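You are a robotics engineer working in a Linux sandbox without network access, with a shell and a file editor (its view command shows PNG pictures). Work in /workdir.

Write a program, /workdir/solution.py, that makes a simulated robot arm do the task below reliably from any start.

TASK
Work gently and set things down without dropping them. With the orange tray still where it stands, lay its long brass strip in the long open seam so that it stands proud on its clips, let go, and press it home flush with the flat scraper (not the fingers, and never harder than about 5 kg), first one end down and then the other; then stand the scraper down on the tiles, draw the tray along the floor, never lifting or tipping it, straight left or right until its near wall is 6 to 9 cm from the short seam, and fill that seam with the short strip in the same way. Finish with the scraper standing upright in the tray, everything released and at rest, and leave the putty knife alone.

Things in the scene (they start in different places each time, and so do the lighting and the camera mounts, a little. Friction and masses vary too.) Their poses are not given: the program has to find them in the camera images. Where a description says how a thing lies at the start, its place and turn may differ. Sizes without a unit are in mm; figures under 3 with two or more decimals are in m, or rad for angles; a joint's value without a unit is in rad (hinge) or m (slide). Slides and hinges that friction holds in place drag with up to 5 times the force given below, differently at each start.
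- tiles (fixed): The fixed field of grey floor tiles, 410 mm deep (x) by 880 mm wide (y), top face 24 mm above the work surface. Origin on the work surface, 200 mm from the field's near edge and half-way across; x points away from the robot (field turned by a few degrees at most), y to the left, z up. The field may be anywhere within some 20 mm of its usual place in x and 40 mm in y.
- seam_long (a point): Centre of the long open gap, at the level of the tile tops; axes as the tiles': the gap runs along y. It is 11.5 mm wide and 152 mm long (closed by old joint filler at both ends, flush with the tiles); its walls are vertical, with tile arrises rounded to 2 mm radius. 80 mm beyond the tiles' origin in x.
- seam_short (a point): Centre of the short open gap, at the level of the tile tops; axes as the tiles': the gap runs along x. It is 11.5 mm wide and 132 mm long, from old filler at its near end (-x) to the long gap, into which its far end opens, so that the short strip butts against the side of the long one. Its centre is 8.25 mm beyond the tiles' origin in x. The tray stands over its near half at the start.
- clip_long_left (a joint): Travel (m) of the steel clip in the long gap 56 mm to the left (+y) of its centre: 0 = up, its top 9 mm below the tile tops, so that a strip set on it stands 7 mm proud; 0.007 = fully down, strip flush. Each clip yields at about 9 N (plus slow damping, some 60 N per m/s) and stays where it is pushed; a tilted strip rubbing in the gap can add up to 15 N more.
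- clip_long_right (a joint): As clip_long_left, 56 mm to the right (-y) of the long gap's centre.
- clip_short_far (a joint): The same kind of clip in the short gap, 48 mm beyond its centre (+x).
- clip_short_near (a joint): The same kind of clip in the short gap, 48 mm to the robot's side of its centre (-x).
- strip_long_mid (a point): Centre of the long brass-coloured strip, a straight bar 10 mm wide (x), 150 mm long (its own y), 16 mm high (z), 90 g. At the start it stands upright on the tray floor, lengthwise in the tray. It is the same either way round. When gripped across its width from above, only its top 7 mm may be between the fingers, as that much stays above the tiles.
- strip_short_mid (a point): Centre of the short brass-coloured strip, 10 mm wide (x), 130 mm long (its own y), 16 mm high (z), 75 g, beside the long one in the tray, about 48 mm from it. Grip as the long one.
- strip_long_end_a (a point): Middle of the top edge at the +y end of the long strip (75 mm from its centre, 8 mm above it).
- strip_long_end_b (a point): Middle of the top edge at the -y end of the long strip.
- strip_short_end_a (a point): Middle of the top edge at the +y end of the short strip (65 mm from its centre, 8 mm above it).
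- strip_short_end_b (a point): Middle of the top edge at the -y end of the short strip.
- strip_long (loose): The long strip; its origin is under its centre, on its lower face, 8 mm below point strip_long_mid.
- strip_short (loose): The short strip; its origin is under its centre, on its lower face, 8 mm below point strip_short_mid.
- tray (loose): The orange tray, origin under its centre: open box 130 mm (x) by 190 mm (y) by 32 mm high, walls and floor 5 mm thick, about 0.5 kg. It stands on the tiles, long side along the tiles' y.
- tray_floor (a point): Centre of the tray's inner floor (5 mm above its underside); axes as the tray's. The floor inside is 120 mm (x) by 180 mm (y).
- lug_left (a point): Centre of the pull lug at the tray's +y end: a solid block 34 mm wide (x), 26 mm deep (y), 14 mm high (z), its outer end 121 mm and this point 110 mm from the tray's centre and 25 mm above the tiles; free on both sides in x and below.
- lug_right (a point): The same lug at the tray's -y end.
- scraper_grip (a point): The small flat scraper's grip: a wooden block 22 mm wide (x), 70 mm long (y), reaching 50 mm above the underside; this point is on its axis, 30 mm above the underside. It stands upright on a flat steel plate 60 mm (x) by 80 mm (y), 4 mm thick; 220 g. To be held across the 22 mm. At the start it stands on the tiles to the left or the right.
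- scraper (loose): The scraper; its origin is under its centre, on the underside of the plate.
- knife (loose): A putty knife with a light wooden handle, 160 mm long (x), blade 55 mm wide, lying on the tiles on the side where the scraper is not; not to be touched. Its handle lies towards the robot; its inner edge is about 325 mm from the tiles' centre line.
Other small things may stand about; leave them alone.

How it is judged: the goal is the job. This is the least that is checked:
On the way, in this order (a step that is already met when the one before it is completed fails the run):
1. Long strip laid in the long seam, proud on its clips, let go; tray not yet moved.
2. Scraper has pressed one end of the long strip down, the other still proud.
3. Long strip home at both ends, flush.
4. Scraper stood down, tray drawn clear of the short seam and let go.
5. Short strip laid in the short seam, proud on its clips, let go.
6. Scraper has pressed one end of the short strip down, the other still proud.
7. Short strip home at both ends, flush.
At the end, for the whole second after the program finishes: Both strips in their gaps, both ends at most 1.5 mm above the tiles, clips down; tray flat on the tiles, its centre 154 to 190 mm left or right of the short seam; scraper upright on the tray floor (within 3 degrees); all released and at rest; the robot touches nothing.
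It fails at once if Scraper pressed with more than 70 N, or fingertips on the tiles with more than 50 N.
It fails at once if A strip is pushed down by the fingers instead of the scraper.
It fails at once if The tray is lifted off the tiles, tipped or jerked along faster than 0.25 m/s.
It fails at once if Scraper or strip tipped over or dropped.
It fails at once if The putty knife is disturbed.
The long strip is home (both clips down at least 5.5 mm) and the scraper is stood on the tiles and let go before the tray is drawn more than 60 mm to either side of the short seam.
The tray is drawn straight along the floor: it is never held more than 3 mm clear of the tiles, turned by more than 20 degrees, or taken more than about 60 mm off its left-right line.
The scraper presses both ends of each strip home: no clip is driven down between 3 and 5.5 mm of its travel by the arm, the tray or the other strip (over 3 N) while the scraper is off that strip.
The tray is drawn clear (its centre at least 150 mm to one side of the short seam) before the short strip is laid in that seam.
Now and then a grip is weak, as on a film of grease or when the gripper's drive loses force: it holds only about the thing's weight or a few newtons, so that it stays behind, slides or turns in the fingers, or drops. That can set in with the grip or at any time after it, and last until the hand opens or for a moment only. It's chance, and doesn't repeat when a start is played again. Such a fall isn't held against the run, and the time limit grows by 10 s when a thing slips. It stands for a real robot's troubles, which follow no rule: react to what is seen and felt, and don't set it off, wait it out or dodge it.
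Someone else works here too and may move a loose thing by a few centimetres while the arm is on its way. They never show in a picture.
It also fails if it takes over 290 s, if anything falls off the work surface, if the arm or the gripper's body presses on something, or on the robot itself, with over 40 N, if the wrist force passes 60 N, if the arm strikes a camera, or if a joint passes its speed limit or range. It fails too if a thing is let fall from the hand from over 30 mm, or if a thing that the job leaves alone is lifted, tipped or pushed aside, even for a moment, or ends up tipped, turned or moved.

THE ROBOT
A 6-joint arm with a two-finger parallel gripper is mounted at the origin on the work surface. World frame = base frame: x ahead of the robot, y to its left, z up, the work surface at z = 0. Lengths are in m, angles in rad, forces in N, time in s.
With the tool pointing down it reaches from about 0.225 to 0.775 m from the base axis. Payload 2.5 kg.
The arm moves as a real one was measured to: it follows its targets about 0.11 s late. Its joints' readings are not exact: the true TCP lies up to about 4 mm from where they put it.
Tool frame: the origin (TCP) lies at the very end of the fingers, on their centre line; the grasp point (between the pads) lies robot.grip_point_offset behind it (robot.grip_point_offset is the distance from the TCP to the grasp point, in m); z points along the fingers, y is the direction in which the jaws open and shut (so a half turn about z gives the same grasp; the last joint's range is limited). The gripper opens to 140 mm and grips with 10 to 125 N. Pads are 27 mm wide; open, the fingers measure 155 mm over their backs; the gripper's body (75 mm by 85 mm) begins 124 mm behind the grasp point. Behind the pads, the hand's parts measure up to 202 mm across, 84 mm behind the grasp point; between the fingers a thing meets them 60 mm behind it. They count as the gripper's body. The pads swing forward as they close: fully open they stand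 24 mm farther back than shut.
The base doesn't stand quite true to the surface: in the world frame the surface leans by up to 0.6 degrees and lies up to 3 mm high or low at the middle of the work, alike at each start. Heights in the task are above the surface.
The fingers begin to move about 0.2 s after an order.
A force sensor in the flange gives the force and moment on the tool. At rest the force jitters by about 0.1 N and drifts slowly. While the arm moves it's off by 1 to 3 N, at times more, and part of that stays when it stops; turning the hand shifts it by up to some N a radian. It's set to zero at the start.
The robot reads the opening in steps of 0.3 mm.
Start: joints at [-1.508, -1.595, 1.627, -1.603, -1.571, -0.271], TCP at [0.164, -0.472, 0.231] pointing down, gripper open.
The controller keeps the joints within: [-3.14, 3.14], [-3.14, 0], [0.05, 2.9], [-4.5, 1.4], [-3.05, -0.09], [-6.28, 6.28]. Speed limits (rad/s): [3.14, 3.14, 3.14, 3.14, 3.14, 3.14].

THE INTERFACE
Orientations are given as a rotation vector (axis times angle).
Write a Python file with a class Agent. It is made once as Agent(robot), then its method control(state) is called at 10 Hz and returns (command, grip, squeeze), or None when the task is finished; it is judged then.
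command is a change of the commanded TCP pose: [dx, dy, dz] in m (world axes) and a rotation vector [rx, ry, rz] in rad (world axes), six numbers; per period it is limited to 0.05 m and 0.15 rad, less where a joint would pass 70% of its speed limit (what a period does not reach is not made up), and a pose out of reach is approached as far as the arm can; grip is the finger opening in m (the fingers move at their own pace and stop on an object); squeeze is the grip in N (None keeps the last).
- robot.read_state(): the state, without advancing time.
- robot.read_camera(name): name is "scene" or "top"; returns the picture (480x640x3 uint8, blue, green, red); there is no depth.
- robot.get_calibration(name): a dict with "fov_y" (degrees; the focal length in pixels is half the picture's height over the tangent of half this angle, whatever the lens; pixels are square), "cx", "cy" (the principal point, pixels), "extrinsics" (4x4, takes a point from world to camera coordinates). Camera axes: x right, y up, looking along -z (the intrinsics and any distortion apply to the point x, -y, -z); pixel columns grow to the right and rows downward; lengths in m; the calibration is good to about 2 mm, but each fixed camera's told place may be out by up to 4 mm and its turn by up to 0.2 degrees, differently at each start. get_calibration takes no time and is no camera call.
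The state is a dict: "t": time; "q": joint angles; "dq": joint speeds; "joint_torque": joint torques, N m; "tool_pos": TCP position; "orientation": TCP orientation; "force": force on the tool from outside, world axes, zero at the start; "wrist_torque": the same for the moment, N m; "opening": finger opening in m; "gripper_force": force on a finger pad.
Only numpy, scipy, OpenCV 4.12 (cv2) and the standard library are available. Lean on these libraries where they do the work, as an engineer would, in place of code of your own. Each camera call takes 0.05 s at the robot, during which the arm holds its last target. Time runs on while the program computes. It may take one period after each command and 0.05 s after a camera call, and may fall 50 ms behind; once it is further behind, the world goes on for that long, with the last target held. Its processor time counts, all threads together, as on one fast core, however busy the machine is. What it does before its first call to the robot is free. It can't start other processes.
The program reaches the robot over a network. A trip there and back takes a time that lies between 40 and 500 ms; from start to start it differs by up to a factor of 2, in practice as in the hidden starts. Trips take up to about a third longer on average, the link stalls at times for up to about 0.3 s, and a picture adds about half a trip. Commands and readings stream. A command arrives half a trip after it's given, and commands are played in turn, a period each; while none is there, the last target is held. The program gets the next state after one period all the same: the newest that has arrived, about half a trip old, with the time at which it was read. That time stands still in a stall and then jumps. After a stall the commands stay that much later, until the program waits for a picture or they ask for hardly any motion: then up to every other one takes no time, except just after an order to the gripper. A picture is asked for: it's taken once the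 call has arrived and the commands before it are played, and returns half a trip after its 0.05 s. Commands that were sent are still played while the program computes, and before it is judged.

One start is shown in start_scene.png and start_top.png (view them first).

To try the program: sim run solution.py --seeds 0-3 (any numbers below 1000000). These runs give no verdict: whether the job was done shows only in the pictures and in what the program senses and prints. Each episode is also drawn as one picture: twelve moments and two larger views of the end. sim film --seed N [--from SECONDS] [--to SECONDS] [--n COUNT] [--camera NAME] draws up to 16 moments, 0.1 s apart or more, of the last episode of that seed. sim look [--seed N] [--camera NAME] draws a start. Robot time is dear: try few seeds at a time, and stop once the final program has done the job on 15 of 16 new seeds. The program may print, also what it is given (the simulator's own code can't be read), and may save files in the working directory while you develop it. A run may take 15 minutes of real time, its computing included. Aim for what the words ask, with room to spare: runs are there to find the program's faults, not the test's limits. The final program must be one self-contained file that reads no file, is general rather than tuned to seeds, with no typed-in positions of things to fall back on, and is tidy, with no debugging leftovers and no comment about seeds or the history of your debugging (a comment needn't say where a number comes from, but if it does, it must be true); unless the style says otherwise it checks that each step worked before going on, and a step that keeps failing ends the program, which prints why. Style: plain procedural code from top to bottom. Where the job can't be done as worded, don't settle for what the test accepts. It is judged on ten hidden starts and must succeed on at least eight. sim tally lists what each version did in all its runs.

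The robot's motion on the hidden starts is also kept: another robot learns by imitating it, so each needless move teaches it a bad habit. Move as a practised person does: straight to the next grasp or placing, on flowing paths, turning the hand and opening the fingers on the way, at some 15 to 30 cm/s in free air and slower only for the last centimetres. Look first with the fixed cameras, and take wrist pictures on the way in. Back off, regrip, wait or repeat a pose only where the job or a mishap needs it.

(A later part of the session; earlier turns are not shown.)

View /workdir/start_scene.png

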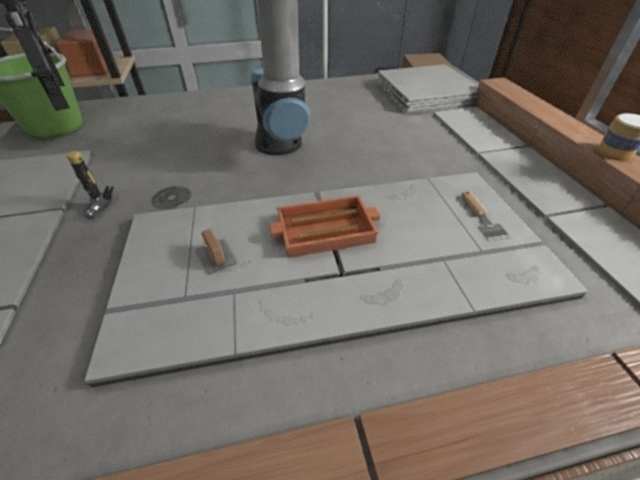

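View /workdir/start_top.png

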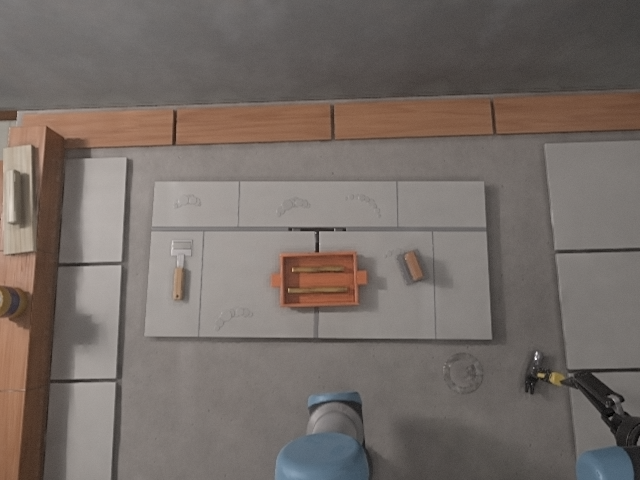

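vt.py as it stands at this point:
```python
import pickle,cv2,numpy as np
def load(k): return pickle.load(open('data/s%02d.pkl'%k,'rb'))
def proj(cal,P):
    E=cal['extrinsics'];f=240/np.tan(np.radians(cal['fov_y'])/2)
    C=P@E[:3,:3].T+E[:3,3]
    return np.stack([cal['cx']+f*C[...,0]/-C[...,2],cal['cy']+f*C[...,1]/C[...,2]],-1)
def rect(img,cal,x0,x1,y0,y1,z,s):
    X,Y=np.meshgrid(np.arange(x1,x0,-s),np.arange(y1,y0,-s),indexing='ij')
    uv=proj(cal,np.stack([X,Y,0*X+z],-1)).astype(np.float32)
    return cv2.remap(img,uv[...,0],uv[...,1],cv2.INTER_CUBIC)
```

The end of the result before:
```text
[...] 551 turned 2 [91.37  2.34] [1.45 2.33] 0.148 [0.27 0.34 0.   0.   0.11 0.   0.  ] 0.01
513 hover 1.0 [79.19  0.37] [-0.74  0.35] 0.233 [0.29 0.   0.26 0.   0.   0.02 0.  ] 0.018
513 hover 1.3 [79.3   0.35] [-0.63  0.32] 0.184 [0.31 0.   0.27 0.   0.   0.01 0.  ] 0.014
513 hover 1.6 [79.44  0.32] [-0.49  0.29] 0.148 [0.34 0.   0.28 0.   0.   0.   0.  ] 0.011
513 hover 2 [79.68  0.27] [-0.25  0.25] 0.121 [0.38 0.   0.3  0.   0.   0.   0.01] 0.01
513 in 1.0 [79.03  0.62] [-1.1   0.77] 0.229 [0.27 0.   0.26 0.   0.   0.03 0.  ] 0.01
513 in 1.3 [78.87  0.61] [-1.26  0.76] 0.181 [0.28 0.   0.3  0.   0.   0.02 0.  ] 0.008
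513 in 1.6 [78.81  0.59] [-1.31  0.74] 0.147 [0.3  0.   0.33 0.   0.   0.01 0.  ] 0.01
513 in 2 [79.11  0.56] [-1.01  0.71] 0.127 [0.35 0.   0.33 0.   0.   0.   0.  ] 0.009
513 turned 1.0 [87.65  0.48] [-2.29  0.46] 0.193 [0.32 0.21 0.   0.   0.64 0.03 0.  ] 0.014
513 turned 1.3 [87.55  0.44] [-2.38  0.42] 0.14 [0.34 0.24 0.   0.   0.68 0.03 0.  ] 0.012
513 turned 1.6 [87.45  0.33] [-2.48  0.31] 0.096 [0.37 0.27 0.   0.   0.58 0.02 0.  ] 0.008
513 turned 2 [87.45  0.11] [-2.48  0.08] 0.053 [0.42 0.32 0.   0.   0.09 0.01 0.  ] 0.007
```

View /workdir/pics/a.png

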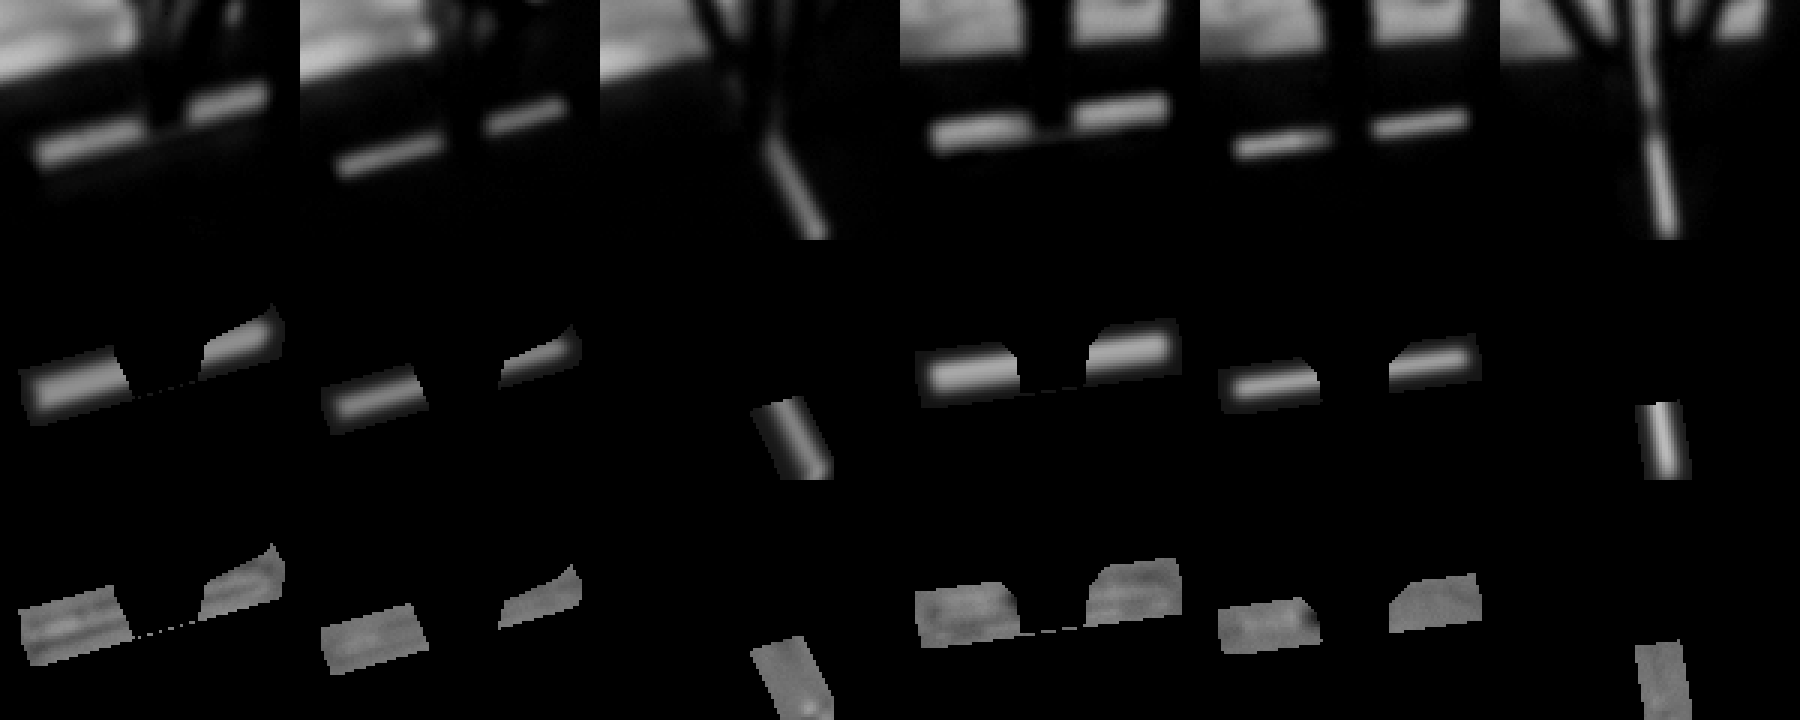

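```bash
cd /workdir; cat > solution.py <<'E'
"""Fill the two open tile seams with the brass strips.

Positions are in the field frame: the tiles' axes, with z = 0 on the tile tops.
A pose on the floor is (x, y, yaw); the hand's yaw is the direction in which its jaws shut.
Everything that moves the arm is a generator that yields one command per control period.
"""
from types import SimpleNamespace

import cv2
import numpy as np
from scipy.ndimage import gaussian_filter1d
from scipy.optimize import least_squares, nnls
from scipy.spatial.transform import Rotation
from scipy.special import ndtr

PERIOD = 0.1

# The field and the things on it.
TILE_TOP = 0.024
GAP = 0.0115
LONG_X = 0.080
PROUD = 0.007
STRIP_WIDTH, STRIP_HEIGHT = 0.010, 0.016
LENGTH = {"long": 0.150, "short": 0.130}
SEAM = {"long": (LONG_X, 0.0, 0.0), "short": (0.0085, 0.0, np.pi / 2)}
CLIP = {"long": 0.056, "short": 0.048}
TRAY_FLOOR, TRAY_HEIGHT = 0.005, 0.032
PLATE_HALF = 0.030

# How they are handled.
STRIP_BITE = 0.0055       # how much of a strip's top goes between the fingers
SCRAPER_HOLD = 0.006      # fingertips above the scraper's underside, just clear of its plate
LUG_HOLD = (0.116, 0.012)  # fingertips on a lug: from the tray's centre, above the tiles
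TRAY_GOAL = 0.172
CLEAR = 0.065             # fingertip height that passes over everything
PRESS_LIMIT = 44.0
TRIES = 4


class Mishap(Exception):
    """A step did not work and may be tried again."""


class GiveUp(Exception):
    """The job cannot be finished."""


# ---------------------------------------------------------------- geometry

def frame(rotvec, position):
    matrix = np.eye(4)
    matrix[:3, :3] = Rotation.from_rotvec(rotvec).as_matrix()
    matrix[:3, 3] = position
    return matrix


def apply(matrix, points):
    return np.asarray(points) @ matrix[:3, :3].T + matrix[:3, 3]


def placed(points, pose, z=0.0):
    """Points of a thing, in the field frame, when it stands at a pose and a height."""
    c, s = np.cos(pose[2]), np.sin(pose[2])
    return np.asarray(points) @ np.array([[c, s, 0], [-s, c, 0], [0, 0, 1]]) + (pose[0], pose[1], z)


def relative(point, pose):
    """A field point's (x, y) in the axes of a thing at a pose."""
    return placed([point[0] - pose[0], point[1] - pose[1], 0], (0, 0, -pose[2]))[:2]


def half_turn(angle):
    return (angle + np.pi / 2) % np.pi - np.pi / 2


def box(width, length, bottom, top):
    return np.array([(i * width / 2, j * length / 2, z) for z in (bottom, top)
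                     for i, j in ((-1, -1), (1, -1), (1, 1), (-1, 1))])


def grid(xs, ys, z):
    x, y = np.meshgrid(xs, ys, indexing="ij")
    return np.stack([x, y, np.full_like(x, z)], -1)


BOX_FACES = np.array([[4, 5, 6, 7], [0, 1, 5, 4], [1, 2, 6, 5], [2, 3, 7, 6], [3, 0, 4, 7]])
STRIP_BOX = {name: box(STRIP_WIDTH, length, 0, STRIP_HEIGHT) for name, length in LENGTH.items()}
TRAY_BOX = box(0.130, 0.190, 0, TRAY_HEIGHT)
LUG_BOXES = [box(0.040, 0.032, 0.016, 0.034) + (0, y, 0) for y in (-0.110, 0.110)]
GRIP_BOX = box(0.022, 0.070, 0.004, 0.050)


# ---------------------------------------------------------------- cameras

def focal(cam):
    return 240 / np.tan(np.radians(cam["fov_y"]) / 2)


def project(cam, points):
    p = apply(cam["extrinsics"], points)
    return np.stack([cam["cx"] - focal(cam) * p[..., 0] / p[..., 2],
                     cam["cy"] + focal(cam) * p[..., 1] / p[..., 2]], -1)


def on_plane(cam, pixels, z):
    """Where the rays through some pixels meet a level plane."""
    u, v = np.moveaxis(pixels, -1, 0)
    pose = np.linalg.inv(cam["extrinsics"])
    rays = np.stack([u - cam["cx"], cam["cy"] - v, np.full_like(u, -focal(cam))], -1) @ pose[:3, :3].T
    return pose[:3, 3] + rays * (z - pose[2, 3]) / rays[..., 2:]


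def sample(image, cam, points):
    u, v = np.moveaxis(project(cam, points).astype(np.float32), -1, 0)
    return cv2.remap(image, u, v, cv2.INTER_LINEAR, borderMode=cv2.BORDER_REPLICATE)


def silhouette(cam, solids, margin=0):
    """Mask of the pixels that some convex solids cover."""
    mask = np.zeros((480, 640), np.uint8)
    for corners in solids:
        hull = cv2.convexHull(np.round(project(cam, corners) * 16).astype(np.int32))
        cv2.fillConvexPoly(mask, hull, 1, shift=4)
    if margin:
        mask = cv2.dilate(mask, cv2.getStructuringElement(cv2.MORPH_ELLIPSE, (2 * margin + 1,) * 2))
    return mask > 0


# ---------------------------------------------------------------- finding the field

def rough_field(grey, cam):
    """The field's place in the world, from the dark T of the two open seams."""
    step = 0.002
    xs, ys = np.arange(0.25, 0.80, step), np.arange(-0.45, 0.45, step)
    plan = sample(grey, cam, grid(xs, ys, TILE_TOP))
    dark = 1 - plan / np.maximum(cv2.morphologyEx(plan, cv2.MORPH_CLOSE, np.ones((11, 11))), 1)
    patch = grid(np.arange(-30, 31) * step, np.arange(-130, 131) * step, 0)
    matches = []
    for yaw in np.radians(np.arange(-9, 10)):
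        x, y, _ = np.moveaxis(placed(patch, (0, 0, -yaw)), -1, 0)
        tee = (abs(x) < GAP / 2) * np.where(abs(y) < 0.076, 0.8, 0.25) + 0.8 * ((abs(y) < GAP / 2) & (x < -GAP / 2))
        _, score, _, (j, i) = cv2.minMaxLoc(cv2.matchTemplate(dark, tee.astype(np.float32), cv2.TM_CCOEFF_NORMED))
        matches.append((score, xs[i + 30], ys[j + 130], yaw))
    score, x, y, yaw = max(matches)
    if score < 0.5:
        raise GiveUp("the open seams are not to be seen")
    return np.array([0, 0, yaw, x - LONG_X * np.cos(yaw), y - LONG_X * np.sin(yaw), TILE_TOP])


def field_marks():
    """Short pieces of the field's joints and edges: x, y, normal, joint width (0 for an outer edge)."""
    marks = []
    for side in (-1, 1):
        for y in side * np.arange(0.10, 0.43, 0.025):
            marks += [(LONG_X, y, 1, 0, GAP), (0.21, y, 1, 0, 0), (-0.20, y, -1, 0, 0)]
        for x in np.arange(-0.18, 0.20, 0.025):
            marks.append((x, side * 0.44, 0, side, 0))
            if abs(x - LONG_X) > 0.02:
                marks.append((x, side * (0.21 if x > LONG_X else 0.30), 0, 1, 0.004))
    return np.array(marks)


def find_marks(grey, cam, reach):
    """The marks seen within reach of where the camera expects them, and their pixels."""
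    marks = field_marks()
    step = 0.0005
    across = np.arange(-reach - 0.012, reach + 0.012, step)
    centre, normal = np.pad(marks[:, :2], ((0, 0), (0, 1))), np.pad(marks[:, 2:4], ((0, 0), (0, 1)))
    lines = centre[:, None] + normal[:, None] * across[:, None]
    along = np.cross(normal, (0, 0, 1))[:, None]
    profiles = np.mean([sample(grey, cam, lines + along * t) for t in np.linspace(-0.011, 0.011, 9)], 0)
    slopes = gaussian_filter1d(np.log(profiles + 5), 2.5, axis=1, order=1)
    seen, pixels = [], []
    for mark, slope, middle, direction in zip(marks, slopes, centre, normal):
        half = round(mark[4] / 2 / step)
        score = np.roll(slope, -half) - np.roll(slope, half) if half else -slope
        i = np.argmax(np.where(abs(across) <= reach, score, -1))
        bend = score[i - 1] - 2 * score[i] + score[i + 1]
        if score[i] > 0.004 and bend < 0 and abs(across[i]) < reach - step:
            pixel = project(cam, middle + direction * (across[i] + step * (score[i - 1] - score[i + 1]) / (2 * bend)))
            if 8 < pixel[0] < 632 and 8 < pixel[1] < 472:
                seen.append(mark)
                pixels.append(pixel)
    return np.array(seen), np.array(pixels)


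def register(pictures, told):
    """Fit the field's pose and both cameras' small errors to the tile pattern.

    Returns the field-to-world matrix and the cameras, now calibrated in the field frame.
    """
    greys = {name: cv2.cvtColor(p, cv2.COLOR_BGR2GRAY).astype(np.float32) for name, p in pictures.items()}
    prior = np.r_[rough_field(greys["top"], told["top"]), np.zeros(12)]
    spread = np.r_[0.01, 0.01, 1, 1, 1, 0.003, np.tile([0.0015] * 3 + [0.002] * 3, 2)]

    def cameras(p):
        field, *errors = (frame(q[:3], q[3:]) for q in p.reshape(3, 6))
        return {name: dict(cam, extrinsics=error @ cam["extrinsics"] @ field)
                for (name, cam), error in zip(told.items(), errors)}

    def residuals(p, seen):
        parts = [(p - prior) / spread]
        for name, cam in cameras(p).items():
            marks, pixels = seen[name]
            miss = ((on_plane(cam, pixels, 0)[:, :2] - marks[:, :2]) * marks[:, 2:4]).sum(1)
            miss /= np.where(marks[:, 4] > 0, 0.0004, 0.002)
            parts.append(2 * np.sign(miss) * np.sqrt(np.log1p(miss ** 2 / 4)))
        return np.concatenate(parts)

    p = prior
    for reach in (0.016, 0.004):
        seen = {name: find_marks(greys[name], cam, reach) for name, cam in cameras(p).items()}
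        p = least_squares(residuals, p, args=(seen,), x_scale=np.minimum(spread, 0.003), ftol=1e-4, max_nfev=30).x
    return frame(p[:3], p[3:6]), cameras(p)


# ---------------------------------------------------------------- finding things

def hand_solids(w):
    """Generous outlines of the fingers and the hand."""
    half = w.state["opening"] / 2
    fingers = np.vstack([box(2 * half + 0.024, 0.036, -0.003, -0.003), box(2 * half + 0.036, 0.040, 0.05, 0.05)])
    links = np.vstack([box(2 * half + 0.036, 0.040, 0.05, 0.05), box(2 * half + 0.120, 0.046, 0.11, 0.14)])
    return [placed(solid, (*w.pos[:2], w.yaw), w.pos[2]) for solid in (fingers, links, box(0.11, 0.11, 0.14, 0.40))]


def make_view(w, name, picture):
    """A picture with the tiles balanced to white, and the mask of what the hand hides."""
    cam = w.cams[name]
    tiles = sample(picture, cam, grid(np.arange(-0.19, 0.2, 0.02), np.arange(-0.4, 0.4, 0.02), 0))
    white = np.median(tiles.reshape(-1, 3), 0).astype(np.float32)
    blue, green, red = cv2.split(picture.astype(np.float32) / white)
    return SimpleNamespace(name=name, cam=cam, blue=blue, green=green, red=red,
                           hidden=silhouette(cam, hand_solids(w)))


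def look(w):
    """A view from the scene camera: the arm hides its own work from the top one."""
    picture = w.robot.read_camera("scene")
    w.state = w.robot.read_state()
    return make_view(w, "scene", picture)


def face_cover(cam, corners, pixels):
    """How much of each pixel each visible face of a box covers, with the cameras' colour blur."""
    blur = 2.1
    quads = project(cam, corners)[BOX_FACES]
    edge = np.roll(quads, -1, 1) - quads
    visible = edge[:, 0, 0] * edge[:, 1, 1] < edge[:, 0, 1] * edge[:, 1, 0]
    normal = edge[..., ::-1] * (1, -1) / (np.linalg.norm(edge, axis=2, keepdims=True) + 1e-9)
    inside = ndtr(((pixels @ normal.reshape(-1, 2).T).reshape(-1, 5, 4) - (quads * normal).sum(2)) / blur)
    return visible * np.maximum(inside[..., :2] + inside[..., 2:] - 1, 0).prod(2)


def fit_box(layers, corners_at, start, shaded=True):
    """Fit the parameters of a box's place to layers of (camera, colour map, mask of pixels to ignore).

    A shaded box may have a different colour on each face.
    Returns the parameters and the share of the colour's spread that they leave unexplained.
    """
    data = []
    for cam, colour, ignore in layers:
        rows, columns = np.nonzero(silhouette(cam, [corners_at(start)], 6) & ~ignore)
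        keep = slice(None, None, 1 + len(rows) // 2000)
        if len(rows) > 40:
            data.append((cam, np.c_[columns, rows][keep], colour[rows, columns][keep].astype(float)))
    if not data:
        return np.array(start), 1.0

    def residuals(p):
        parts = []
        for cam, pixels, values in data:
            cover = face_cover(cam, corners_at(p), pixels)
            basis = cover if shaded else cover.sum(1, keepdims=True)
            basis, wanted = basis - basis.mean(0), (values - values.mean()) / (values.std() + 1e-6)
            parts.append(basis @ nnls(basis, wanted)[0] - wanted)
        return np.concatenate(parts)

    fit = least_squares(residuals, start, x_scale=[0.001, 0.001, 0.02][:len(start)], ftol=1e-4, max_nfev=12)
    return fit.x, fit.fun.std()


def search(layer, corners, z, around, reach, yaws, count=1):
    """The best few rough poses of a box that stands at height z within reach of a place."""
    cam, colour, ignore = layer
    middle = z + corners[:, 2].mean()
    centre = np.array([around[0], around[1], middle])
    radius = int(np.linalg.norm(project(cam, placed(corners, (*around[:2], 0), z)) - project(cam, centre), axis=1).max()) + 10
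    area = project(cam, box(2 * reach[0], 2 * reach[1], 0, 0) + centre)
    low, high = np.clip(area.min(0), 0, (638, 478)).astype(int), np.clip(area.max(0), 1, (639, 479)).astype(int)
    padded = np.pad(np.where(ignore, 0, colour).astype(np.float32), radius)
    window = padded[low[1]:high[1] + 2 * radius + 1, low[0]:high[0] + 2 * radius + 1]
    scores = []
    for yaw in yaws:
        outline = project(cam, placed(corners, (*around[:2], yaw), z)) - project(cam, centre) + radius
        shape = np.zeros((2 * radius + 1,) * 2, np.float32)
        cv2.fillConvexPoly(shape, cv2.convexHull(np.round(outline * 16).astype(np.int32)), 1, shift=4)
        surround = cv2.dilate(shape, np.ones((11, 11))) - shape
        scores.append(cv2.matchTemplate(window, shape / shape.sum() - surround / surround.sum(), cv2.TM_CCORR))
    scores, poses = np.array(scores), []
    for _ in range(count):
        k, row, column = np.unravel_index(scores.argmax(), scores.shape)
        pose = np.r_[on_plane(cam, low + np.array([column, row], float), middle)[:2], yaws[k]]
        poses.append(pose)
        scores[:, silhouette(cam, [placed(corners, pose, z)], 5)[low[1]:high[1] + 1, low[0]:high[0] + 1]] = -1
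    return poses


def find_tray(w, views, around, reach):
    layers = []
    for v in views:
        orange = (v.red - v.blue) / (cv2.GaussianBlur(v.red + v.green + v.blue, (0, 0), 1.5) + 0.15)
        layers.append((v.cam, np.clip(orange, 0, 0.16), v.hidden))
    pose, = search(layers[0], TRAY_BOX, 0, around, reach, np.radians(np.arange(-18, 19, 6)))
    for _ in range(2):
        lugs = [placed(lug, pose) for lug in LUG_BOXES]
        pose, error = fit_box([(cam, colour, hidden | silhouette(cam, lugs, 3)) for cam, colour, hidden in layers],
                              lambda p: placed(TRAY_BOX, p), pose, shaded=False)
    if error > 0.7:
        raise Mishap("the tray is not to be seen")
    return pose


def in_tray(w, pose):
    return (abs(relative(pose, w.tray)) < (0.060, 0.090)).all()


def floor_under(w, pose):
    return TRAY_FLOOR if in_tray(w, pose) else 0.0


def tray_hue(w, view):
    """The tray's share of green, by which brass is told from orange."""
    points = placed(grid(np.linspace(-0.055, 0.055, 20), np.linspace(-0.085, 0.085, 20), 0.02), w.tray)
    blue, green, red = (sample(c, view.cam, points) for c in (view.blue, view.green, view.red))
    return np.percentile((green - blue) / np.maximum(red - blue, 0.01), 35)


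def brass_layer(w, view):
    laid = [placed(STRIP_BOX[name], SEAM[name], -STRIP_HEIGHT)[4:] for name in w.home]
    brass = view.green - view.blue - w.hue[view.name] * (view.red - view.blue)
    return view.cam, brass, view.hidden | silhouette(view.cam, laid, 4)


def find_strip(w, views, name, around, reach, yaws):
    """The pose of a loose strip; while both are loose they are told apart by their lengths."""
    layers = [brass_layer(w, v) for v in views]
    loose = [n for n in LENGTH if n not in w.home]
    found = []
    for pose in search(layers[0], STRIP_BOX[name][4:], TRAY_FLOOR, around, reach, yaws, len(loose)):
        z = floor_under(w, pose)
        fits = {n: fit_box(layers, lambda p: placed(STRIP_BOX[n], p, z), pose) for n in loose}
        errors = {n: fit[1] for n, fit in fits.items()}
        if errors[name] < 0.75:
            found.append((errors[name] / np.mean(list(errors.values())), fits[name][0]))
    if not found:
        raise Mishap(f"the {name} strip is not to be seen")
    return min(found, key=lambda f: f[0])[1]


def find_scraper(w, views, around, reach, z=0.0):
    """The scraper's pose, from its dark wooden grip."""
    layers = []
    for v in views:
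        others = [placed(solid, w.tray) for solid in [TRAY_BOX] + LUG_BOXES]
        others += [placed(STRIP_BOX[name], SEAM[name], -0.009) for name in w.laid]
        beyond = ~silhouette(v.cam, [box(0.41, 0.88, 0, 0.055)])
        layers.append((v.cam, v.red - v.blue, v.hidden | beyond | silhouette(v.cam, others, 4)))
    cam, wood, ignore = layers[0]
    dark = np.clip((1.0 - cv2.GaussianBlur(views[0].green, (0, 0), 1.5)) / 0.3, 0, 1)
    rough, = search((cam, wood * dark, ignore), GRIP_BOX, z, around, reach, np.radians(np.arange(-90, 90, 15)))
    fits = [fit_box(layers, lambda p: placed(GRIP_BOX, p, z), rough + (0, 0, turn)) for turn in (0, -1, 1)]
    pose, _ = min(fits, key=lambda fit: fit[1])
    pose, error = fit_box(layers, lambda p: placed(GRIP_BOX, p, z), pose)
    if error > 0.6:
        raise Mishap("the scraper is not to be seen")
    return pose


def survey(w):
    """Find the field and everything on it, before the arm comes into the pictures."""
    pictures = {name: w.robot.read_camera(name) for name in ("top", "scene")}
    w.field, w.cams = register(pictures, {name: w.robot.get_calibration(name) for name in pictures})
    w.pos = apply(np.linalg.inv(w.field), w.sent_pos)
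    jaws = w.field[:3, :3].T @ w.sent_turn.apply((0, 1, 0))
    w.yaw = np.arctan2(-jaws[1], -jaws[0])
    views = [make_view(w, name, picture) for name, picture in pictures.items()]
    w.tray = find_tray(w, views, (0, 0), (0.15, 0.15))
    w.hue = {v.name: tray_hue(w, v) for v in views}
    yaws = w.tray[2] + np.radians(np.arange(-12, 13, 3))
    w.strip = {name: find_strip(w, views, name, w.tray, (0.05, 0.04), yaws) for name in LENGTH}
    w.scraper = find_scraper(w, views, (0, 0), (0.19, 0.42))


# ---------------------------------------------------------------- moving

def measured(w):
    return apply(np.linalg.inv(w.field), w.state["tool_pos"]) - w.offset


def tick(w):
    """Command the pose in w.pos and w.yaw for one period, and watch what the hand holds."""
    position = apply(w.field, w.pos + w.offset)
    turn = Rotation.from_matrix(w.field[:3, :3]) * Rotation.from_euler("xz", (np.pi, w.yaw - np.pi / 2))
    command = np.r_[position - w.sent_pos, (turn * w.sent_turn.inv()).as_rotvec()]
    w.sent_pos, w.sent_turn = position, turn
    yield command, w.opening, w.squeeze
    if w.held and w.state["opening"] < w.held_opening - 0.004:
        name, w.held = w.held, None
        raise Mishap(f"the {name} slipped out of the fingers")


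def glide(w, points, yaw=None, opening=None, speed=0.19):
    """Move through points in one flowing motion: each leg starts before the last has ended.

    The hand turns, and the fingers take their new opening, during the longest leg.
    """
    start, start_yaw = w.pos, w.yaw
    legs = np.diff(np.vstack([start, points]), axis=0)
    lengths = np.linalg.norm(legs, axis=1)
    times = np.maximum(lengths / speed, np.sqrt(lengths * 6) + 0.02)
    main = lengths.argmax()
    turn = 0.0 if yaw is None else half_turn(yaw - start_yaw)
    if abs(start_yaw + turn) > 2.6:
        turn -= np.pi * np.sign(start_yaw + turn)
    times[main] = max(times[main], abs(turn) / 0.9)
    begins = np.r_[0, np.cumsum(times[:-1] - 0.5 * np.minimum(times[:-1], times[1:]))]
    total = begins[-1] + times[-1]
    for t in np.linspace(0, total, int(np.ceil(total / PERIOD)) + 1)[1:]:
        done = (1 - np.cos(np.pi * np.clip((t - begins) / times, 0, 1))) / 2
        w.pos, w.yaw = start + done @ legs, start_yaw + turn * done[main]
        if opening is not None and done[main] > 0.1:
            w.opening = opening
        yield from tick(w)


def above(point, z):
    return np.array([point[0], point[1], z])


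def settle(w, within=0.0004):
    """Let the arm catch up with its target."""
    for _ in range(12):
        if np.linalg.norm(measured(w) - w.pos) < within:
            return
        yield from tick(w)


def stiffness(w):
    """The arm's vertical stiffness in N/m, which falls with its reach."""
    return 5400 / np.sum(w.sent_pos[:2] ** 2)


def sink(w, force, floor, speed=0.010):
    """One period of going down, with the target never so far ahead that it could push harder than force.

    That holds however late the readings are.
    """
    lead = measured(w)[2] - force / stiffness(w)
    w.pos = above(w.pos, min(w.pos[2], max(w.pos[2] - speed * PERIOD, lead, floor)))
    yield from tick(w)


def touch(w, floor, force):
    """Go down gently until something is felt; returns the height there, or None on reaching the floor."""
    yield from settle(w, 0.0015)
    rest = w.state["force"][2]
    while w.state["force"][2] - rest < 2.5:
        if measured(w)[2] < floor + 0.0003:
            return None
        yield from sink(w, force, floor)
    z = measured(w)[2]
    w.pos = above(w.pos, z)
    return z


def grasp(w, name, width, squeeze):
    """Shut the fingers and check that they hold something of the right width firmly."""
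    w.opening, w.squeeze = 0.0, squeeze
    for _ in range(20):
        before = w.state["opening"]
        yield from tick(w)
        if w.state["gripper_force"] > 0.7 * squeeze and abs(w.state["opening"] - before) < 0.001:
            break
    if not -0.005 < w.state["opening"] - width < 0.002 or w.state["gripper_force"] < 0.5 * squeeze:
        raise Mishap(f"no firm grip on the {name}")
    w.held, w.held_opening = name, w.state["opening"]


def release(w, opening):
    w.held, w.opening = None, opening
    needed = min(w.state["opening"] + 0.006, opening - 0.002)
    for _ in range(20):
        yield from tick(w)
        if w.state["opening"] > needed:
            return
    raise GiveUp("the fingers do not open")


def go_over(w, point, z, yaw, opening):
    """Take the empty hand to height z over a point, passing above whatever stands between."""
    points = [above(point, z)]
    if w.pos[2] < CLEAR - 0.01:
        points.insert(0, above(w.pos, CLEAR))
    yield from glide(w, points, yaw, opening)


def has_moved(old, new):
    return np.linalg.norm(new[:2] - old[:2]) > 0.005 or abs(half_turn(new[2] - old[2])) > 0.1


# ---------------------------------------------------------------- the strips

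def pick_strip(w, name):
    """Take a strip by its top; returns how far its underside is below the fingertips."""
    for _ in range(TRIES):
        pose = w.strip[name]
        yield from go_over(w, pose, CLEAR, pose[2], 0.030)
        view = look(w)
        seen = find_strip(w, [view], name, pose, (0.07, 0.07), pose[2] + np.radians(np.arange(-24, 25, 4)))
        if not has_moved(pose, seen):
            break
        w.strip[name] = seen
        w.tray = find_tray(w, [view], w.tray, (0.06, 0.06))
    floor = floor_under(w, pose)
    if not w.gauged:
        yield from glide(w, [above(pose, floor + 0.005)])
        z = yield from touch(w, floor - 0.008, 18)
        if z is None:
            raise Mishap("no floor was felt beside the strip")
        w.offset[2] += z - floor
        w.pos = above(w.pos, floor)
        w.gauged = True
    hang = STRIP_HEIGHT - STRIP_BITE
    yield from glide(w, [above(pose, floor + hang)])
    yield from grasp(w, f"{name} strip", STRIP_WIDTH, 30)
    return hang


def held_strip_error(w, name, hang):
    """How far the strip in the hand is from being over its seam."""
    view = look(w)
    cam, _, ignore = brass_layer(w, view)
    layer = cam, (view.red + view.green) / 2 - view.blue, ignore
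    z = measured(w)[2] - hang
    xy = w.pos[:2]
    for _ in range(2):
        xy, error = fit_box([layer], lambda p: placed(STRIP_BOX[name], (*p, w.yaw), z), xy)
    return xy - SEAM[name][:2]


def lay_strip(w, name):
    hang = yield from pick_strip(w, name)
    seam = SEAM[name]
    carry = TRAY_HEIGHT + hang + 0.010
    yield from glide(w, [above(w.pos, carry), above(seam, carry), above(seam, hang + 0.006)], seam[2], speed=0.15)
    yield from settle(w)
    miss = held_strip_error(w, name, hang)
    yield from glide(w, [above(w.pos[:2] - miss, hang + 0.0015)])
    seat = hang + PROUD - STRIP_HEIGHT
    z = yield from touch(w, seat + 0.0015, 18)
    if z is not None:
        raise GiveUp("blocked")
    z = yield from touch(w, seat - 0.003, 8)
    yield from release(w, 0.030)
    w.laid.append(name)


# ---------------------------------------------------------------- the scraper

def pick_scraper(w):
    for _ in range(TRIES):
        pose = w.scraper
        yield from go_over(w, pose, 0.095, pose[2], 0.055)
        seen = find_scraper(w, [look(w)], pose, (0.07, 0.07))
        if not has_moved(pose, seen):
            break
        w.scraper = seen
    yield from glide(w, [above(pose, SCRAPER_HOLD)])
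    yield from grasp(w, "scraper", 0.022, 80)


def press_end(w):
    """Press the strip under the plate's edge down until it is flush."""
    yield from settle(w, 0.0015)
    rest = w.state["force"][2]
    for _ in range(45):
        if measured(w)[2] - SCRAPER_HOLD < -0.001:
            break
        yield from sink(w, 40, -0.01)


def press_strip(w, name):
    """Press a strip home, first the end nearer the scraper and then the other."""
    yield from pick_scraper(w)
    seam = np.array(SEAM[name])
    if name == "long":
        along, via = np.array([0, np.sign(w.pos[1])]), (LONG_X + 0.005, np.sign(w.pos[1]) * 0.19)
    else:
        along, via = np.array([1, 0]), None
    first = seam[:2] + along * (CLIP[name] + 0.002 + PLATE_HALF)
    second = seam[:2] - along * (CLIP[name] - 0.010 - PLATE_HALF)
    carry, ready = SCRAPER_HOLD + 0.018, SCRAPER_HOLD + PROUD + 0.003
    points = [above(w.pos, carry), above(first, carry), above(first, ready)]
    if via and w.pos[0] < 0.04:
        points.insert(1, above(via, carry))
    yield from glide(w, points, seam[2] + np.pi / 2)
    yield from press_end(w)
    yield from glide(w, [above(first, ready + 0.004), above(second, ready + 0.004), above(second, ready)])
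    yield from press_end(w)
    w.home.append(name)


def stand_scraper(w, place, yaw, floor, carry):
    """Carry the scraper to a place with its plate at height carry, stand it there and let go."""
    yield from glide(w, [above(w.pos, carry + SCRAPER_HOLD), above(place, carry + SCRAPER_HOLD),
                         above(place, floor + SCRAPER_HOLD + 0.003)], yaw)
    z = yield from touch(w, floor + SCRAPER_HOLD - 0.006, 14)
    yield from release(w, 0.045)
    w.scraper = np.array([place[0], place[1], w.yaw])


# ---------------------------------------------------------------- the tray

def draw_tray(w, side):
    for _ in range(TRIES):
        pose = w.tray
        lug = placed((0, side * LUG_HOLD[0], LUG_HOLD[1]), pose)
        yield from go_over(w, lug, CLEAR, pose[2], 0.060)
        seen = find_tray(w, [look(w)], pose, (0.06, 0.06))
        if not has_moved(pose, seen):
            break
        w.tray = seen
    yield from glide(w, [lug])
    yield from grasp(w, "tray", 0.034, 50)
    shift = np.array([0, side * TRAY_GOAL - pose[1], 0])
    yield from glide(w, [lug + shift], speed=0.09)
    yield from settle(w, 0.002)
    yield from release(w, 0.055)
    w.tray = pose + shift
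    w.strip["short"] = w.strip["short"] + shift


# ---------------------------------------------------------------- the job

def job(w):
    survey(w)
    side = np.sign(w.scraper[1])
    yield from lay_strip(w, "long")
    yield from press_strip(w, "long")
    yield from stand_scraper(w, (LONG_X + 0.005, -side * 0.135), None, 0.0, 0.012)
    yield from draw_tray(w, side)
    yield from lay_strip(w, "short")
    yield from press_strip(w, "short")
    yield from stand_scraper(w, w.tray, w.tray[2], TRAY_FLOOR, TRAY_HEIGHT + 0.012)
    yield from glide(w, [above(w.pos, 0.11)])
    yield from settle(w, 0.002)
    look(w)


class Agent:
    def __init__(self, robot):
        state = robot.read_state()
        self.world = SimpleNamespace(
            robot=robot, state=state, sent_pos=np.array(state["tool_pos"]),
            sent_turn=Rotation.from_rotvec(state["orientation"]), offset=np.zeros(3), gauged=False,
            opening=state["opening"], squeeze=30.0, held=None, held_opening=0.0, laid=[], home=[])
        self.steps = job(self.world)

    def control(self, state):
        self.world.state = state
        try:
            return next(self.steps, None)
        except (Mishap, GiveUp) as reason:
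            print(f"Stopped: {reason}.")
            return None
E
cat > offl.py <<'E'
import pickle,time,numpy as np
from solution import *
import solution as S
np.set_printoptions(suppress=True,linewidth=220,precision=1)
class R:
    def __init__(s,d): s.d=d
    def read_camera(s,n): return s.d[n][0]
    def get_calibration(s,n): return s.d[n+'_cal']
    def read_state(s): return dict(tool_pos=np.array([.164,-.472,.231]),orientation=np.array([2.5596,-1.8215,0]),opening=.14)
fb=S.fit_box;E=[]
def fit_box(*a,**k):
    r=fb(*a,**k);E.append(round(float(r[1]),2));return r
S.fit_box=fit_box
if __name__=='__main__':
  for k in range(12):
    w=Agent(R(pickle.load(open('data/s%02d.pkl'%k,'rb')))).world;t=time.time();E.clear();survey(w)
    print(k,round(time.time()-t,2),w.tray*1e3,w.strip['long']*1e3,w.strip['short']*1e3,w.scraper*1e3,E)
    E.clear();v=[look(w)];t=time.time();df=lambda a,b:np.r_[(a-b)[:2],half_turn(a[2]-b[2])]*1e3
    print('    scene-only',df(find_tray(w,v,w.tray+[.02,.02,0],(.06,.06)),w.tray),*[df(find_strip(w,v,n,w.strip[n]+[.02,.01,0],(.07,.07),np.radians(np.arange(-24,25,4))),w.strip[n]) for n in LENGTH],df(find_scraper(w,v,w.scraper+[.02,.02,0],(.07,.07)),w.scraper),round(time.time()-t,2),E)
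E
python3 offl.py
```

```text
0 0.64 [-54.3  16.3  21.4] [-75.4   8.  -15.3] [-30.3  23.6  -6.8] [   58.   -243.6 -1048.7] [0.26, 0.26, 0.42, 0.48, 0.44, 0.25, 0.46, 0.5, 0.44, 0.25, 0.17, 0.13, 0.14, 0.17]
    scene-only [-2.1 -0.1  0.6] [-0.1  0.9 -0.5] [-0.2 -0.3 -4.8] [1.4 0.9 3.1] 0.34 [0.15, 0.16, 0.55, 0.57, 0.44, 0.27, 0.44, 0.27, 0.56, 0.57, 0.17, 0.12, 0.23, 0.17]
1 0.88 [-60.7  -3.3  -7.9] [-34.1  -9.9  -5.7] [-80.7   3.6  -9.7] [   61.    337.4 -1304.6] [0.29, 0.29, 0.23, 0.33, 0.46, 0.31, 0.23, 0.33, 0.46, 0.29, 0.27, 0.23, 0.25, 0.27]
    scene-only [0.2 0.2 2.2] [ 0.2  0.2 -0.1] [0.9 0.4 1.5] [ 1.6  3.1 26. ] 0.4 [0.25, 0.25, 0.24, 0.34, 0.66, 0.53, 0.24, 0.33, 0.66, 0.53, 0.29, 0.73, 0.28, 0.28]
2 0.7 [-57.3  -5.1 -28.5] [-30.6  -4.2 -30.8] [-80.1   3.7 -37.6] [   38.8   347.5 -1669.7] [0.27, 0.27, 0.24, 0.36, 0.53, 0.43, 0.53, 0.43, 0.24, 0.36, 0.2, 0.17, 0.19, 0.21]
    scene-only [-2.4  0.2  3.4] [-0.  -0.6 -1.5] [ 0.3 -1.3 -0.4] [  2.1  -0.3 -29.1] 0.36 [0.16, 0.17, 0.29, 0.36, 0.64, 0.56, 0.28, 0.33, 0.66, 0.57, 0.21, 0.72, 0.21, 0.21]
3 0.67 [-57.3   9.1 -36.9] [-80.6  14.9 -58.8] [-34.1  11.6 -24.6] [   2.5 -266.5 -412. ] [0.27, 0.26, 0.44, 0.49, 0.46, 0.25, 0.46, 0.25, 0.42, 0.48, 0.24, 0.2, 0.21, 0.24]
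    scene-only [-1.7  0.1  0.6] [ 0.3 -0.7 -4.9] [-0.2  0.1 -0.3] [ 0.4 -0.4 -7.4] 0.34 [0.19, 0.19, 0.46, 0.27, 0.61, 0.61, 0.46, 0.27, 0.6, 0.61, 0.26, 0.84, 0.38, 0.26]
4 0.7 [-63.3  -3.1 -30.2] [-87.1   1.6 -28. ] [-37.4  -6.5   2.7] [   72.6   259.  -1546.9] [0.27, 0.27, 0.33, 0.43, 0.46, 0.28, 0.32, 0.4, 0.46, 0.28, 0.25, 0.83, 0.22, 0.25]
    scene-only [-1.8  0.5  1.5] [-0.2 -0.6  2.4] [-0.2 -0.2  3.5] [  1.8  -0.3 -36. ] 0.39 [0.18, 0.19, 0.38, 0.45, 0.47, 0.28, 0.46, 0.28, 0.43, 0.49, 0.27, 0.82, 0.25, 0.26]
5 0.68 [-60.3  14.8  27.5] [-34.8  16.4  14.1] [-85.6  13.5  30. ] [ -84.5 -265.3  -62.2] [0.25, 0.24, 0.28, 0.34, 0.53, 0.4, 0.53, 0.4, 0.28, 0.34, 0.24, 0.21, 0.23, 0.24]
    scene-only [-1.7  0.7  3.6] [-0.  -0.2 -0.2] [-0.2 -0.4  4. ] [  1.6   0.3 -21.4] 0.45 [0.15, 0.14, 0.3, 0.36, 0.58, 0.48, 0.33, 0.36, 0.58, 0.48, 0.25, 0.23, 0.24, 0.25]
6 0.66 [-51.8   4.7 -14.8] [-77.7  17.1  12.7] [-27.3   1.8   0.7] [ -80.7 -264.2 -719.7] [0.26, 0.26, 0.41, 0.43, 0.47, 0.31, 0.41, 0.44, 0.47, 0.31, 0.21, 0.2, 0.19, 0.21]
    scene-only [-1.9 -0.  -2.3] [-0.2  0.1  4.2] [0.1 0.8 2.5] [  0.5  -0.2 -12.5] 0.33 [0.16, 0.16, 0.45, 0.49, 0.45, 0.29, 0.45, 0.29, 0.45, 0.49, 0.23, 0.77, 0.23, 0.23]
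7 0.69 [-64.3  -5.2 -40.7] [-85.3   7.1 -56.2] [-41.7   1.3 -15.2] [  -36.8  -281.7 -1488.7] [0.32, 0.32, 0.51, 0.53, 0.41, 0.18, 0.41, 0.19, 0.45, 0.48, 0.23, 0.28, 0.2, 0.23]
    scene-only [ 0.2 -0.   0.9] [ 0.  -0.4 -3.5] [ 0.   0.6 -0.2] [ 2.3  0.5 15.9] 0.36 [0.21, 0.21, 0.42, 0.19, 0.68, 0.69, 0.42, 0.19, 0.68, 0.68, 0.25, 0.39, 0.68, 0.25]
8 0.7 [-53.8  -4.9  -9.5] [-78.9 -10.3 -25.2] [-32.6  -3.8 -17.4] [-124.5 -386.5  -72.3] [0.26, 0.26, 0.46, 0.27, 0.51, 0.57, 0.46, 0.27, 0.52, 0.56, 0.31, 0.27, 0.29, 0.31]
    scene-only [-2.   0.5  0.9] [0.  0.1 9.7] [-0.4 -0.2 -3.9] [  0.4   0.3 -56.9] 0.39 [0.14, 0.14, 0.63, 0.65, 0.48, 0.31, 0.63, 0.65, 0.48, 0.31, 0.34, 0.8, 0.34, 0.33]
9 0.61 [-58.7 -15.2  25.9] [-34.6  -9.   15.1] [-80.3  -8.6  48.3] [ -68.9 -272.3  478.9] [0.25, 0.25, 0.22, 0.34, 0.57, 0.49, 0.63, 0.54, 0.22, 0.34, 0.21, 0.2, 0.19, 0.21]
    scene-only [-2.2  0.3 -1.5] [-0.1 -0.2 -3.2] [  0.1   0.2 -10.8] [-1.  -0.7 23.5] 0.35 [0.15, 0.15, 0.23, 0.33, 0.68, 0.63, 0.23, 0.31, 0.72, 0.67, 0.23, 0.22, 0.22, 0.23]
10 0.68 [-56.   15.8  29.4] [-81.9  24.4   4.7] [-34.   17.   48.7] [-92.2 250.3 525.4] [0.29, 0.28, 0.31, 0.41, 0.44, 0.23, 0.46, 0.23, 0.27, 0.36, 0.24, 0.22, 0.48, 0.24]
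    scene-only [-0.5 -0.2 -1.6] [ 0.1 -0.5 -5.6] [-0.4 -0.5 -1.4] [ 3.5 -0.9 44.9] 0.36 [0.23, 0.23, 0.4, 0.45, 0.47, 0.24, 0.46, 0.26, 0.4, 0.45, 0.24, 0.22, 0.61, 0.24]
11 0.6 [-63.   16.7 -32.4] [-35.5  17.4 -28.9] [-83.6  12.8 -12.6] [-128.8  279.5 -595.6] [0.29, 0.29, 0.31, 0.43, 0.53, 0.43, 0.53, 0.43, 0.3, 0.41, 0.21, 0.2, 0.19, 0.21]
    scene-only [-0.8  0.6  1.2] [-0.5 -0.9 -3. ] [ 0.5 -0.3  4.7] [  0.3   1.3 -22.3] 0.34 [0.19, 0.19, 0.32, 0.41, 0.66, 0.56, 0.33, 0.39, 0.65, 0.55, 0.22, 0.22, 0.21, 0.22]
```

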